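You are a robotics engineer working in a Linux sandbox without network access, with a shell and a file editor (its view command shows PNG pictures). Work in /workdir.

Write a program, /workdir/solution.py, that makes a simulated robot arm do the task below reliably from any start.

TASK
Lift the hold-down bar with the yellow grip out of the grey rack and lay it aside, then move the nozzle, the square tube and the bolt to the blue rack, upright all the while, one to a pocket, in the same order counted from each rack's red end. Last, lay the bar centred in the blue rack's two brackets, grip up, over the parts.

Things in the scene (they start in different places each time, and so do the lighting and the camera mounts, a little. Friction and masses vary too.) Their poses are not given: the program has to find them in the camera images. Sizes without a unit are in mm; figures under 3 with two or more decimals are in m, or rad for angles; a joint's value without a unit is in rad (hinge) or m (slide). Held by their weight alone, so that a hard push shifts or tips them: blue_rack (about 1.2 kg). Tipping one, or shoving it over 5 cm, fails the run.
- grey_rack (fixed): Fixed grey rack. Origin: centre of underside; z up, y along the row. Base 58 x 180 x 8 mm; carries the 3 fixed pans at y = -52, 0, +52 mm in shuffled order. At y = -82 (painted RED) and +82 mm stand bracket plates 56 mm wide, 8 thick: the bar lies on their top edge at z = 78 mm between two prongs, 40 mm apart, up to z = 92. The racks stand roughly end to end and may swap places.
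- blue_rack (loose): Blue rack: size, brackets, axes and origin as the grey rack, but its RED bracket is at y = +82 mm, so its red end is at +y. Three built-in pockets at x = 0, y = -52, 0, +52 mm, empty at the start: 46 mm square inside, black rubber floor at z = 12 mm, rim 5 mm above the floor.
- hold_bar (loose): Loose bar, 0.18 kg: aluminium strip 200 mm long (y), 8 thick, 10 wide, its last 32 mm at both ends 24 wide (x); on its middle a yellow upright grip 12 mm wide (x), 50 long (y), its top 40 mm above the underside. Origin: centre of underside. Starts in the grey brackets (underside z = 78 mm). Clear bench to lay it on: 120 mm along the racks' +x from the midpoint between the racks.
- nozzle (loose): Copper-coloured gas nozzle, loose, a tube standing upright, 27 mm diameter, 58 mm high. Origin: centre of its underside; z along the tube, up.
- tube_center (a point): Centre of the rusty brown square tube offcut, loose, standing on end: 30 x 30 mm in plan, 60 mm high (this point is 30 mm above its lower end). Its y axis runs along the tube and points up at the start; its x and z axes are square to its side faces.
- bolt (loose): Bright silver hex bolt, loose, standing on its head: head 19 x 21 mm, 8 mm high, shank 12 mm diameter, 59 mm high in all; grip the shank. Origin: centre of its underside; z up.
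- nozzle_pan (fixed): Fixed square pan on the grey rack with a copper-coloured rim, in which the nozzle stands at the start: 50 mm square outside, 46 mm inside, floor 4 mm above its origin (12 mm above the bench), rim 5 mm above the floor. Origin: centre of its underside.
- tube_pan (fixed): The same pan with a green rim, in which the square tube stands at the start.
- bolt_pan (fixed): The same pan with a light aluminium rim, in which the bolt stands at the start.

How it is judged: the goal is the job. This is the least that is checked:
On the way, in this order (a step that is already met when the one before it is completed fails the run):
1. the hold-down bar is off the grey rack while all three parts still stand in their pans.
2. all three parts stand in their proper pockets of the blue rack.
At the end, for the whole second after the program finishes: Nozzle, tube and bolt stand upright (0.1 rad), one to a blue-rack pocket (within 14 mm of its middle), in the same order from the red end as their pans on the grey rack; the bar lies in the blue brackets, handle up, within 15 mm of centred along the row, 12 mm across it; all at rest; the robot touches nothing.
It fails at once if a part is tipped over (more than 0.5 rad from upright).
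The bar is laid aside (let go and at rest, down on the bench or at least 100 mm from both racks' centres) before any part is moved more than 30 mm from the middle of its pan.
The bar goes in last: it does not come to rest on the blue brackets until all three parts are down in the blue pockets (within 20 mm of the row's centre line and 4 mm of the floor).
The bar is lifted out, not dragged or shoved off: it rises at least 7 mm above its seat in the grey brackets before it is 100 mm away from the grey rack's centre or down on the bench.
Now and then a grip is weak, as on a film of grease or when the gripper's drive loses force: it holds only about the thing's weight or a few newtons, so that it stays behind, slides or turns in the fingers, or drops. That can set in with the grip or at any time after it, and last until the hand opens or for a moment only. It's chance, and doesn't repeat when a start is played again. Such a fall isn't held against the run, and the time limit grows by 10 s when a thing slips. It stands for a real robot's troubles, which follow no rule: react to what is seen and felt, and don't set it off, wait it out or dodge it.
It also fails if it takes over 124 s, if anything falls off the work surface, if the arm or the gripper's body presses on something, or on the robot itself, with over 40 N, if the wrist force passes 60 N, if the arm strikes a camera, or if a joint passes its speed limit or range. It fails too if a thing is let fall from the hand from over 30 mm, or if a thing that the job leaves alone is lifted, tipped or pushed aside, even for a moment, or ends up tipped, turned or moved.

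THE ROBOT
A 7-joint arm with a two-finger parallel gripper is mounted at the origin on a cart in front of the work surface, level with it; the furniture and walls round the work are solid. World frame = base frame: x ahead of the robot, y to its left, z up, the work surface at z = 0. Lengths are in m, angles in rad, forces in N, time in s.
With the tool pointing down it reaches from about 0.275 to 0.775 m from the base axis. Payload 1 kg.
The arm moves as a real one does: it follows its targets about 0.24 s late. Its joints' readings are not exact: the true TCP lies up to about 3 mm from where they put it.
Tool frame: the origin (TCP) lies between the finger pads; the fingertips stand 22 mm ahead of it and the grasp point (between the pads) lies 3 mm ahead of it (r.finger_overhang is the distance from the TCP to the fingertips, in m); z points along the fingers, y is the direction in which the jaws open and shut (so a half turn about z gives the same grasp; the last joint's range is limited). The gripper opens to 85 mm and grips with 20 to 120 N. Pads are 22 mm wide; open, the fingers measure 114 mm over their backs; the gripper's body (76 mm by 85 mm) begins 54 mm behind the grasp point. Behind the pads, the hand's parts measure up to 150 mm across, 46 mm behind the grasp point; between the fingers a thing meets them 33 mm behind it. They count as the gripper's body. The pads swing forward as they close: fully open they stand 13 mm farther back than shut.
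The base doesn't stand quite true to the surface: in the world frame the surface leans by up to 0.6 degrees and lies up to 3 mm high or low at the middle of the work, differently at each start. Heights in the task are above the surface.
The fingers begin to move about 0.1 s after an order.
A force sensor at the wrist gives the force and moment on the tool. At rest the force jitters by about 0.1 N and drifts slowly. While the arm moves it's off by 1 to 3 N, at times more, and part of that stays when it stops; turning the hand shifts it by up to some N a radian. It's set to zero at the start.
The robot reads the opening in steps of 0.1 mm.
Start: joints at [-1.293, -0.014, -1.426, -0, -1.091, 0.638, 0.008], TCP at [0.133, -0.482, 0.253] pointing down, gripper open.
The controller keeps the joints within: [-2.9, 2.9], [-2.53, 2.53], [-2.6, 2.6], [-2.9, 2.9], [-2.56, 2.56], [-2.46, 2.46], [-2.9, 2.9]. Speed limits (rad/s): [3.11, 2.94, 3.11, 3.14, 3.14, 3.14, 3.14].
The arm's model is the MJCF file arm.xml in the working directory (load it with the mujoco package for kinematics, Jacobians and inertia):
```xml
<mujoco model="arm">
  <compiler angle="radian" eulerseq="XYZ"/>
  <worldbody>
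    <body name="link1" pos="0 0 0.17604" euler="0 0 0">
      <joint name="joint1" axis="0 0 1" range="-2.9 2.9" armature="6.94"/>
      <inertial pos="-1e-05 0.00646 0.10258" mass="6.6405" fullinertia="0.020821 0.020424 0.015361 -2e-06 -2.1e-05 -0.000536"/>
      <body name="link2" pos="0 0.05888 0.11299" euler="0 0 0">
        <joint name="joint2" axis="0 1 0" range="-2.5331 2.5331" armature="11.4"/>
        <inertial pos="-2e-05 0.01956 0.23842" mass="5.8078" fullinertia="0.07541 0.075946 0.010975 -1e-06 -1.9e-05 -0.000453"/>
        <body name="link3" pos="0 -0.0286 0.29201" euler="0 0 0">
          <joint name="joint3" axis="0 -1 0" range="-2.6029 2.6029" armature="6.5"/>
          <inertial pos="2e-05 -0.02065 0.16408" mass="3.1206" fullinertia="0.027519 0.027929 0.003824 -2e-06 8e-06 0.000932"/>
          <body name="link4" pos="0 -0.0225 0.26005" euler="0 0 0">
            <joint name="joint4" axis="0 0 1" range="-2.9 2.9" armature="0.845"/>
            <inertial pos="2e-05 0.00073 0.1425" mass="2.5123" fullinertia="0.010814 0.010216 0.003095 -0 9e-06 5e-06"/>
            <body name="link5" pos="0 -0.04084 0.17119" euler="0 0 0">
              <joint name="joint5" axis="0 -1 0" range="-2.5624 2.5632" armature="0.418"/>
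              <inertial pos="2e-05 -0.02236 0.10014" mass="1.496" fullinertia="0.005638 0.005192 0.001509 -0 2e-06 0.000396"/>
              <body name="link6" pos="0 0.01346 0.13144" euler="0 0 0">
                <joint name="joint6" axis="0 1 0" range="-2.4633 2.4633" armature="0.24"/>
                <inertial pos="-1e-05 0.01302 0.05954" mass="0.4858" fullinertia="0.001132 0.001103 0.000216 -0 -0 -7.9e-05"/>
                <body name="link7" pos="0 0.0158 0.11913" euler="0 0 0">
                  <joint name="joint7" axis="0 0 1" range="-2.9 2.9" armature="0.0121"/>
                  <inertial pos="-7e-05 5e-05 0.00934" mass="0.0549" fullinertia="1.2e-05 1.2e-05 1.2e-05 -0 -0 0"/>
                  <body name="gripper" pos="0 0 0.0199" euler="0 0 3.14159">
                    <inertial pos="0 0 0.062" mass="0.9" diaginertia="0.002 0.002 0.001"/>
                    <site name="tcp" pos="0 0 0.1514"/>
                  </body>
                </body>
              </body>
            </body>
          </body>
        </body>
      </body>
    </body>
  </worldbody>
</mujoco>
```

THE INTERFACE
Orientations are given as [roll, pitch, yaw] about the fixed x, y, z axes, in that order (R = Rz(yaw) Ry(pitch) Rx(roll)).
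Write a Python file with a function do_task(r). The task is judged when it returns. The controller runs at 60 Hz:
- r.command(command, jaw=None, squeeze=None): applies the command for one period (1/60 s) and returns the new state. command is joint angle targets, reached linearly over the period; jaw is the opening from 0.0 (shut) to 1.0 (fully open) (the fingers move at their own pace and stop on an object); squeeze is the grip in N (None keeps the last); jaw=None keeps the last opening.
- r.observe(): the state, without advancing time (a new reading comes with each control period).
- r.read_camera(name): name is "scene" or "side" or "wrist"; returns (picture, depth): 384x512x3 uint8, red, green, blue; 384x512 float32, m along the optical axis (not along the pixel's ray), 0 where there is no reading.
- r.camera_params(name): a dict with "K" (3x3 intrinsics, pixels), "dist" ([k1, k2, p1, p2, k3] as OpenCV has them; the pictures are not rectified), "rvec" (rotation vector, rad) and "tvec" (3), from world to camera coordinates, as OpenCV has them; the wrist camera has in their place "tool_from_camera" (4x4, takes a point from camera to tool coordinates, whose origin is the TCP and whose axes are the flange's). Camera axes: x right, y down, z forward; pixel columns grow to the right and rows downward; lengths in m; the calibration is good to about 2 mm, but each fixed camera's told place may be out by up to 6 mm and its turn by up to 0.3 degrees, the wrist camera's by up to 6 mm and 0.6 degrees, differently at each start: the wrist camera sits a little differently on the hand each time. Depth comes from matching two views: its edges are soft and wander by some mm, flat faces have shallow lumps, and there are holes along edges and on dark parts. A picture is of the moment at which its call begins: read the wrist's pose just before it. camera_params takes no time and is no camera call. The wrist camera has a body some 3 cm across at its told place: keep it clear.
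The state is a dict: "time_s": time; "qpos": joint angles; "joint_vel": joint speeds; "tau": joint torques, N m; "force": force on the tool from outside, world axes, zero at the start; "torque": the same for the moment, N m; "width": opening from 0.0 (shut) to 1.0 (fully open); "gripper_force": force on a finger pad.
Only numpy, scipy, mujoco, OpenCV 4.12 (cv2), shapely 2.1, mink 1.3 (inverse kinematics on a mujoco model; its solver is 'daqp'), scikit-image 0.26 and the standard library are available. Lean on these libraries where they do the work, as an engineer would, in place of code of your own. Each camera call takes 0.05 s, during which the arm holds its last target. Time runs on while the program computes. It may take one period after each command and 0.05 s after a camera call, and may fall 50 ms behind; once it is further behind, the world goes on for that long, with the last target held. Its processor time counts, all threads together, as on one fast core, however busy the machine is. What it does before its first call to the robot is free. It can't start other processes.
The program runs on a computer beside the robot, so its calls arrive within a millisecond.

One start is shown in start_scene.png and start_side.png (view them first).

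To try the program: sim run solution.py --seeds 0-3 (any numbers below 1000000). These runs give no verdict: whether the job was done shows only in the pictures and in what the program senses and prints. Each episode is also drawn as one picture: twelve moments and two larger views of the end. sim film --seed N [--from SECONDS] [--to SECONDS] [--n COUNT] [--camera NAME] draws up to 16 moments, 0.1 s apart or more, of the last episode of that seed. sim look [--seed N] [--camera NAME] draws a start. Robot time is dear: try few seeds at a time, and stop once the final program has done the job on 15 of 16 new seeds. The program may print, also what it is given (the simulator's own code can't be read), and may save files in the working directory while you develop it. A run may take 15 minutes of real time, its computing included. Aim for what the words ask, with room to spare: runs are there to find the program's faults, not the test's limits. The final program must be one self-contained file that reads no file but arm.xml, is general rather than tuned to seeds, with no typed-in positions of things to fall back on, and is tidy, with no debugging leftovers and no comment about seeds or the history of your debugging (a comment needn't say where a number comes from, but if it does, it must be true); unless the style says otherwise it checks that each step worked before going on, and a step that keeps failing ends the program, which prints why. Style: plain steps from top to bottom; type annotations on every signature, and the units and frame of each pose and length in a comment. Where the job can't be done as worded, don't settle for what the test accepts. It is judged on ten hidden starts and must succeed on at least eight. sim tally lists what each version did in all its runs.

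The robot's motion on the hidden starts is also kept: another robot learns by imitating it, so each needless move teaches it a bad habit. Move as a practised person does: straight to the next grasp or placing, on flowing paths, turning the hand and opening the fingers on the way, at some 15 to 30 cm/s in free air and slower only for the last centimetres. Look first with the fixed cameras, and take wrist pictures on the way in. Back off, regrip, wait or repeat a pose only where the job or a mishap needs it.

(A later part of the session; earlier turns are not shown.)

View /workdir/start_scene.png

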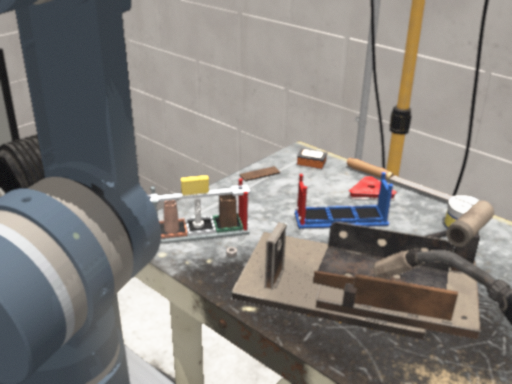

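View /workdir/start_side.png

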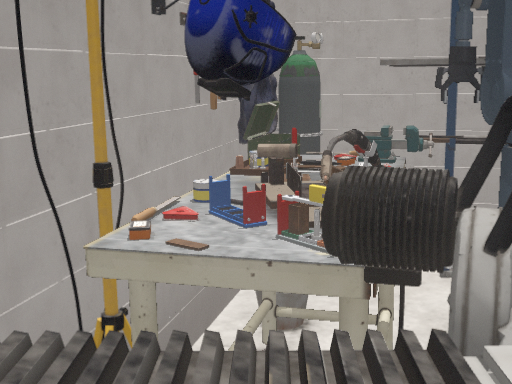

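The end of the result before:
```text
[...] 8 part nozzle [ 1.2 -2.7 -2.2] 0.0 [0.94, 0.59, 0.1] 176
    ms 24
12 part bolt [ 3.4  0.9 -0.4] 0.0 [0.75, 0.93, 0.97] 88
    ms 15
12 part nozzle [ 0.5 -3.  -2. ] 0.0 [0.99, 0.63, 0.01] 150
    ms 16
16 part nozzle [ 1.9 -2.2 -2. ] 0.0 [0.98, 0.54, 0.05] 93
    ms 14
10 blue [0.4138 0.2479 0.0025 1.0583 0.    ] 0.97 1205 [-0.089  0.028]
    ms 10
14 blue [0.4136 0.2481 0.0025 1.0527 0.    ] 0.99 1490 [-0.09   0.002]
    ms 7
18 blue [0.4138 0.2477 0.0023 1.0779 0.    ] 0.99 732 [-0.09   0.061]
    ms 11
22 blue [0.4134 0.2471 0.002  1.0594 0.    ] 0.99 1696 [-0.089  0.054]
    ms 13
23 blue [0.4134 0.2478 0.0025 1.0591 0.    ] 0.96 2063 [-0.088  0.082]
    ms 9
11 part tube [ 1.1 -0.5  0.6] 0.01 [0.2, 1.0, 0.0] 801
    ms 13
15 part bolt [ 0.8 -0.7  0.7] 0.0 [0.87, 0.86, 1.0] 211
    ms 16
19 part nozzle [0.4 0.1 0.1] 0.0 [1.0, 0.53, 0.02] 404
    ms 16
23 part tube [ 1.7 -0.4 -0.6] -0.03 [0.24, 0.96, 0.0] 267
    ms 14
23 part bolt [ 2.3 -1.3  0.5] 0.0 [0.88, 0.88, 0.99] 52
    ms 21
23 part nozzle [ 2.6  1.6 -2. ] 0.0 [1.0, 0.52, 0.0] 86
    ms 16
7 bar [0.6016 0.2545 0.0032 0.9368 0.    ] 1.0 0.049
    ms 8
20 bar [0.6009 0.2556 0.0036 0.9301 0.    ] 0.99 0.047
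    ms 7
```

```bash
cd /workdir; python - <<'E'
s=open('solution.py').read()
s=s.replace('''    fits = []
    for kind in kinds:
''','''    slender = np.linalg.norm(top[:, :2].std(axis=0)) < 0.007
    fits = []
    for kind in (kind for kind in kinds if (kind is BOLT) == slender):
''')
s=s.replace('''    kind, pose, share = max(fits, key=lambda result: result[2])
''','''    if not fits:
        return None
    kind, pose, share = max(fits, key=lambda result: result[2])
''')
s=s.replace("[round(f[2], 2) for f in fits], len(top))","[round(f[2], 2) for f in fits], len(top), round(np.linalg.norm(top[:, :2].std(axis=0)) * 1e3, 1))")
s=s.replace("rings((10.5, 12.7, 0, 40), (9.5, 11.5, 40, 58))","rings((11, 13, 0, 36), (10.4, 12.3, 36, 47), (9.7, 11.5, 47, 58))").replace("< 0.04:\n                hold[TILT]","< 0.06:\n                hold[TILT]")
open('solution.py','w').write(s)
E
python dev/t8.py | grep -E "part|hold"; sim run dev/rec.py --seeds 1-3
```

```text
5 hold [  1.9 -33.5] 0.003 0.96
6 hold [  2.  -33.5] 0.003 0.96
9 hold [ -0.4 -46.4] -0.003 0.99
10 hold [  0.1 -46.1] 0.004 1.0
13 hold [ -0.8 -46.6] -0.004 1.0
14 hold [ -0.5 -46.7] 0.003 1.0
17 hold [  0.1 -48.7] -0.006 1.0
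18 hold [ -0.6 -48.6] -0.022 1.0
21 hold [  0.3 -61.1] -0.004 0.97
8 part tube [-3.1  0.3 -2.1] -0.02 [0.48, 1.0] 282 15.3
8 part bolt [ 2.8  0.2 -0.7] 0.0 [1.0] 75 3.5
8 part nozzle [ 1.1 -2.7 -2.2] 0.0 [0.94, 0.59] 176 10.8
12 part bolt [ 3.4  0.9 -0.4] 0.0 [0.97] 88 3.6
12 part nozzle [ 0.9 -2.9 -2. ] 0.0 [0.99, 0.63] 150 10.5
16 part nozzle [ 1.9 -2.3 -2. ] 0.0 [0.98, 0.54] 93 10.4
11 part tube [ 1.1 -0.5  0.6] 0.01 [0.27, 1.0] 801 15.7
15 part bolt [ 0.8 -0.7  0.7] 0.0 [1.0] 211 4.0
19 part nozzle [-0.1 -0.6  0.1] 0.0 [1.0, 0.53] 404 10.5
23 part tube [ 1.7 -0.4 -0.6] -0.03 [0.27, 0.96] 267 15.9
23 part bolt [ 2.3 -1.3  0.5] 0.0 [0.99] 52 3.4
23 part nozzle [ 2.6  1.5 -2. ] 0.0 [1.0, 0.52] 86 10.6
seed 1: ran (33.18 s)
  peaks (forces smoothed over 0.04 s; joint_speed as a share of its limit): {'wrist_N': 20.0, 'joint_speed': 0.27}
  printed:
    calib [-5.7 -1.6 -1.5]
    survey [0.62  0.089 0.098] [0.422 0.277 0.001 0.834 0.   ] [0.62, 0.96] 369 1819
    bar [0.6221 0.0866 0.0774 1.1259 0.    ] 0.99 0.048
    grey [ 6.2630e-01  8.5300e-02 -6.0000e-04  1.1331e+00  0.0000e+00] 0.96 [94, 0]
    grip bar 4.7 11.5 33
    hold [  2.3 -31.7] 0.006 0.97
    hold [  2.2 -31.9] 0.002 0.99
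    put bar 7.5 True [ 0.3 -0.2 -0.1]
    bar [ 5.929e-01  2.796e-01 -7.000e-04  9.858e-01  0.000e+00] 1.0 0.048
    part nozzle [-0.8  2.1 -2.3] 0.0 [1.0, 0.64] 119 10.3
    grip nozzle 10.4 25.0 31
    hold [  1.1 -45.2] 0.017 0.99
    blue [ 4.214e-01  2.727e-01 -4.000e-04  9.092e-01  0.000e+00] 0.96 1194 [-0.089  0.048]
    hold [  1.1 -44.8] 0.016 1.0
    put nozzle 13.9 True [0.5 0.  0.9]
    part nozzle [-0.2 -0.5  1.1] 0.0 [0.93] 666 10.5
    part tube [ 0.6 -0.8 -1.3] 0.04 [1.0] 185 15.0
    grip tube 17.1 29.6 31
    hold [  0.7 -45. ] 0.016 0.99
    blue [ 4.219e-01  2.715e-01 -3.000e-04  9.295e-01  0.000e+00] 1.0 1049 [-0.089 -0.022]
    hold [  0.9 -45.8] 0.02 1.0
    put tube 20.2 True [ 0.3 -0.2  0.2]
    part tube [ 0.1 -1.   0.8] 0.03 [1.0] 1092 15.5
    part bolt [ 0.7 -1.3  0.1] 0.0 [0.85] 91 3.6
    grip bolt 23.0 11.0 31
    hold [ -0.7 -46.3] 0.013 0.99
    blue [ 4.214e-01  2.710e-01 -1.000e-04  9.282e-01  0.000e+00] 0.99 823 [-0.089  0.057]
    hold [ -0.2 -46.3] 0.025 1.0
    put bolt 25.8 True [ 0.2 -0.2 -0.2]
    part bolt [-0.1 -1.1  0.5] 0.0 [1.0] 265 3.9
    bar [ 5.912e-01  2.801e-01 -4.000e-04  9.906e-01  0.000e+00] 0.99 0.046
    grip bar 28.4 11.5 31
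    hold [  1.2 -31.7] 0.005 0.97
    blue [ 4.220e-01  2.723e-01 -6.000e-04  9.181e-01  0.000e+00] 0.99 1049 [-0.089 -0.001]
    hold [  1.2 -31.5] 0.005 0.98
    put bar 30.9 True [ 0.2 -0.1  1.1]
    bar [0.424  0.271  0.0789 0.9181 0.    ] 1.0 0.048
    Done: the three parts and the bar were each seen in their place in the blue rack.
    saved 2
seed 2: stopped at 10.75 s: the force at the wrist passed 60 N (10.75 s)
  peaks (forces smoothed over 0.04 s; joint_speed as a share of its limit): {'wrist_N': 84.12, 'joint_speed': 0.35}
  printed:
    calib [-0.9 -4.5  0.6]
    survey [0.405 0.244 0.102] [ 0.641  0.104 -0.001  0.798  0.   ] [0.88, 0.57] 378 1773
    bar [0.4123 0.2398 0.0771 0.8099 0.    ] 1.0 0.049
    grey [ 0.4092  0.2426 -0.0009  0.8044  0.    ] 0.93 [96, 0]
    grip bar 4.8 11.5 32
    hold [  2.4 -30.7] 0.001 0.99
    hold [  2.3 -30.8] 0.0 0.98
    put bar 7.5 True [ 0.4 -0.2  1.2]
    bar [ 6.104e-01  2.581e-01 -2.000e-04  8.002e-01  0.000e+00] 1.0 0.048
    part tube [-1.4 -1.3 -1.6] 1.33 [0.4, 0.95] 243 14.9
    Trouble with the tube: the fingers struck something on the way down.
seed 3: ran (19.0 s)
  peaks (forces smoothed over 0.04 s; joint_speed as a share of its limit): {'wrist_N': 15.73, 'joint_speed': 0.23}
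  printed:
    calib [-1.3  1.1 -3.3]
    survey [0.61  0.087 0.099] [0.4   0.246 0.003 0.822 0.   ] [0.45, 0.93] 376 1688
    bar [0.6123 0.0834 0.0764 0.9967 0.    ] 1.0 0.048
    grey [ 0.6148  0.0839 -0.0016  1.0015  0.    ] 0.85 [111, 0]
    grip bar 4.5 11.5 32
    hold [  1.7 -31.6] -0.008 0.97
    hold [  1.3 -31.6] -0.01 0.98
    put bar 7.3 True [ 0.2 -0.1 -0.7]
    bar [ 0.5824  0.2585 -0.0019  0.9169  0.    ] 0.99 0.048
    part nozzle [ 0.2 -0.4 -1.8] 0.0 [0.99, 0.48] 141 10.4
    grip nozzle 10.2 24.8 32
    hold [ -0.6 -44.5] -0.01 1.0
    blue [0.3997 0.2441 0.0018 0.8266 0.    ] 0.78 1369 [-0.091  0.046]
    hold [  0.4 -44.6] 0.016 1.0
    put nozzle 14.2 False [ 0.  -0.1 -4.9]
    part nozzle [-2.6 12.1 -4.3] 0.0 [0.24] 341 16.2
    blue [0.4023 0.2427 0.0021 0.8421 0.    ] 0.89 1482 [-0.06   0.083]
    part nozzle [-5.9 11.8  0.2] 0.0 [0.24] 114 11.0
    part nozzle [ 3.2 -7.4 10.6] 0.0 [0.64] 68 13.4
    part nozzle [ 2.1  0.4 10.7] 0.0 [0.42] 166 15.2
    part nozzle [ 2.  -0.4 10.5] 0.0 [0.32] 181 16.3
    part nozzle [ 2.7 -0.4 10.6] 0.0 [0.3] 178 16.0
    part nozzle [ 1.2 -0.7 10.5] 0.0 [0.38] 170 16.1
    Stopped: no upright nozzle is where it should be.
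    saved 1
seed 1 drawn, picture: /workdir/pics/film_7_1.png
seed 2 drawn, picture: /workdir/pics/film_7_2.png
seed 3 drawn, picture: /workdir/pics/film_7_3.png
3 run
```

```bash
cd /workdir; python dev/shots.py 1 7 20; python dev/tr.py 1 11.6 14.4 3
```

View /workdir/dev/a.png

View /workdir/pics/film_7_2.png

```text
11.62 cz159.2 [531.2 154.6 163.8] [ 0.2 -0.1 -0.9] [-0.4 -1.0 -0.8] w24.8 g31 j0
11.67 cz159.2 [519.6 163.4 163.8] [ 0.2 -0.2 -1.1] [-0.8 -0.7  0.4] w24.8 g31 j0
11.72 cz159.2 [508.1 172.2 163.8] [-0.3  0.6 -1.0] [0.6 1.4 0.8] w24.8 g31 j0
11.77 cz159.2 [496.5 181.1 163.8] [-0.3 -0.4 -1.0] [-0.2  1.1  0.3] w24.8 g31 j0
11.82 cz159.2 [485.0 189.9 163.8] [-0.4 -0.2 -1.8] [ 1.3  0.6 -0.7] w24.8 g31 j0
11.87 cz159.2 [473.4 198.7 163.8] [ 0.9  0.2 -1.5] [ 0.2  0.1 -0.1] w24.8 g31 j0
11.92 cz159.2 [461.9 207.5 163.8] [ 0.7  0.0 -0.3] [ 1.0 -0.8 -0.1] w24.8 g31 j0
11.97 cz159.2 [450.4 216.4 163.8] [-0.1  0.3 -1.5] [0.4 0.4 0.6] w24.8 g31 j0
12.02 cz159.2 [438.8 225.2 163.7] [ 0.3 -0.3 -1.1] [-0.6 -0.4  0.8] w24.8 g31 j0
12.07 cz159.2 [427.3 233.9 163.7] [-0.3 -0.3 -1.1] [ 0.3  0.4 -0.1] w24.8 g31 j0
12.12 cz159.2 [416.1 242.4 163.7] [-0.2  0.5 -0.1] [ 0.5  2.2 -1.2] w24.8 g31 j0
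12.22 cz159.2 [395.8 257.7 163.6] [-1.2 -0.0 -0.3] [ 3.1  3.1 -0.5] w24.8 g31 j0
12.27 cz158.9 [387.5 263.8 163.7] [-1.3  0.8 -0.4] [4.6 7.3 1.2] w24.8 g31 j0
12.32 cz157.3 [381.0 268.5 163.6] [-0.8  0.6 -0.8] [2.6 5.0 0.4] w24.8 g31 j0
12.37 cz153.7 [376.0 272.2 163.6] [-0.7  0.2 -0.7] [ 2.3  4.9 -1.2] w24.8 g31 j0
12.42 cz147.8 [372.3 275.2 163.1] [-0.2  0.5 -0.6] [1.7 4.4 0.1] w24.8 g31 j0
12.47 cz139.5 [369.7 277.4 161.7] [-0.4  0.1 -0.4] [ 2.7  0.5 -1.1] w24.8 g31 j0
12.52 cz129.2 [367.5 278.6 158.9] [-0.0  0.0 -0.5] [3.2 1.2 0.1] w24.8 g31 j0
12.57 cz117.4 [365.4 279.0 155.1] [-0.4 -0.2 -0.3] [ 0.0  2.8 -0.3] w24.8 g31 j0
12.62 cz105.2 [364.6 279.5 150.1] [-0.2 -0.2  0.1] [-1.9  4.5 -0.3] w24.8 g31 j0
12.67 cz93.5 [364.6 280.3 143.2] [-0.2  0.4  0.6] [ 0.3 -0.8 -0.0] w24.8 g31 j0
12.72 cz83.2 [364.4 280.8 133.9] [0.0 1.1 0.3] [ 1.5 -1.1  0.6] w24.8 g31 j0
12.77 cz75.0 [363.9 280.7 123.0] [ 0.0 -0.1 -0.4] [ 0.9 -0.5  0.2] w24.8 g31 j0
12.82 cz69.1 [363.1 280.4 111.3] [-0.4 -0.1 -1.1] [ 1.4 -0.2  1.2] w24.8 g31 j0
12.87 cz65.6 [362.3 280.0  99.9] [-0.3 -0.1 -1.4] [0.6 0.2 0.2] w24.8 g31 j0
12.92 cz63.9 [361.5 279.6  89.7] [ 0.9  0.4 -1.5] [ 1.1 -1.3 -1.0] w24.8 g31 j0
12.97 cz63.3 [361.0 279.4  81.3] [ 0.4  0.1 -1.6] [-0.8 -0.2 -0.4] w24.8 g31 j0
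13.02 cz62.9 [360.7 279.3  75.0] [ 0.1  0.1 -1.3] [-0.6 -0.4  0.1] w24.8 g31 j0
13.07 cz62.4 [360.8 279.5  70.8] [-0.3  0.1 -1.5] [0.3 2.0 0.3] w24.8 g31 j0
13.12 cz61.9 [361.1 279.8  68.1] [-0.6 -0.1 -1.2] [-0.7  1.5 -0.8] w24.8 g31 j0
13.17 cz61.3 [361.6 280.3  66.5] [-0.3  0.0 -0.8] [-0.0  0.4  1.5] w24.8 g31 j0
13.22 cz60.7 [362.1 280.7  65.5] [-0.3 -0.2 -0.6] [ 0.5 -1.1  0.4] w24.8 g31 j0
13.27 cz60.1 [362.4 280.9  64.7] [-0.3 -0.1 -1.0] [0.8 0.3 0.5] w24.8 g31 j0
13.32 cz59.5 [362.5 281.1  63.9] [-0.3 -0.2 -0.4] [ 2.3 -0.5 -0.1] w24.8 g31 j0
13.37 cz58.9 [362.5 281.1  63.0] [-0.2  0.0 -0.6] [ 0.2 -0.4  0.6] w24.8 g31 j0
13.42 cz58.3 [362.4 281.0  62.1] [-0.4 -0.1 -0.7] [ 1.0  1.0 -0.4] w24.8 g31 j0
13.47 cz57.7 [362.3 281.0  61.3] [ 0.1  0.0 -0.7] [-0.0 -0.9  0.9] w24.8 g31 j0
13.52 cz57.1 [362.2 280.9  60.4] [-0.2 -0.2 -0.7] [ 0.2  1.9 -0.2] w24.8 g31 j0
13.57 cz56.5 [362.1 280.8  59.7] [-0.4  0.1 -0.9] [ 0.7  0.6 -1.0] w24.8 g31 j0
13.62 cz56.0 [362.1 280.8  58.9] [-0.2 -0.2 -0.9] [ 0.0  0.5 -1.9] w24.8 g31 j0
13.67 cz55.6 [362.0 280.8  58.3] [-0.1  0.1 -0.7] [-0.3 -0.5  0.8] w24.8 g31 j0
13.72 cz55.3 [362.0 280.7  57.6] [-0.3 -0.1 -0.9] [-0.2 -0.6 -0.0] w24.8 g31 j0
13.77 cz55.0 [362.0 280.7  57.0] [-0.5 -0.4 -0.5] [-0.6 -0.2 -0.1] w24.8 g31 j0
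13.82 cz54.9 [361.9 280.7  56.5] [-0.0 -0.3 -0.5] [-0.4  0.5 -0.9] w24.8 g31 j0
13.87 cz54.8 [361.9 280.7  56.0] [-0.3 -0.0 -0.9] [ 0.5 -0.8 -1.2] w24.8 g31 j0
13.92 cz54.8 [361.9 280.7  55.7] [-0.1  0.1 -0.7] [ 0.2 -1.0 -0.5] w24.8 g31 j0
13.97 cz54.8 [361.9 280.7  55.4] [-0.1 -0.0 -0.8] [ 0.7 -0.9  0.2] w24.8 g31 j0
14.02 cz54.8 [361.9 280.7  55.2] [-0.1  0.1 -0.7] [ 0.3  0.3 -0.3] w24.8 g31 j0
14.07 cz54.8 [361.9 280.7  55.1] [-0.3  0.2 -0.7] [-0.3 -0.9 -0.8] w24.8 g31 j0
14.12 cz54.8 [361.9 280.7  55.0] [-0.1  0.3 -0.7] [ 0.2 -0.6  0.2] w24.8 g31 j0
14.17 cz54.8 [361.9 280.7  55.0] [-0.3  0.1 -0.7] [0.5 0.1 1.0] w24.8 g31 j0
14.22 cz55.0 [361.9 280.7  55.0] [-0.5  0.3 -0.7] [-0.2 -0.4  0.2] w24.8 g31 j52
14.27 cz55.0 [361.9 280.7  54.9] [-0.4  0.3 -0.7] [ 0.9 -0.2  0.1] w24.8 g31 j52
14.32 cz55.1 [361.9 280.7  54.9] [-0.2 -0.1  0.2] [0.3 0.2 1.9] w28.4 g0 j52
14.37 cz56.3 [361.9 280.7  54.9] [-0.0  0.2  0.1] [-0.5  0.7  0.4] w35.6 g0 j52
```

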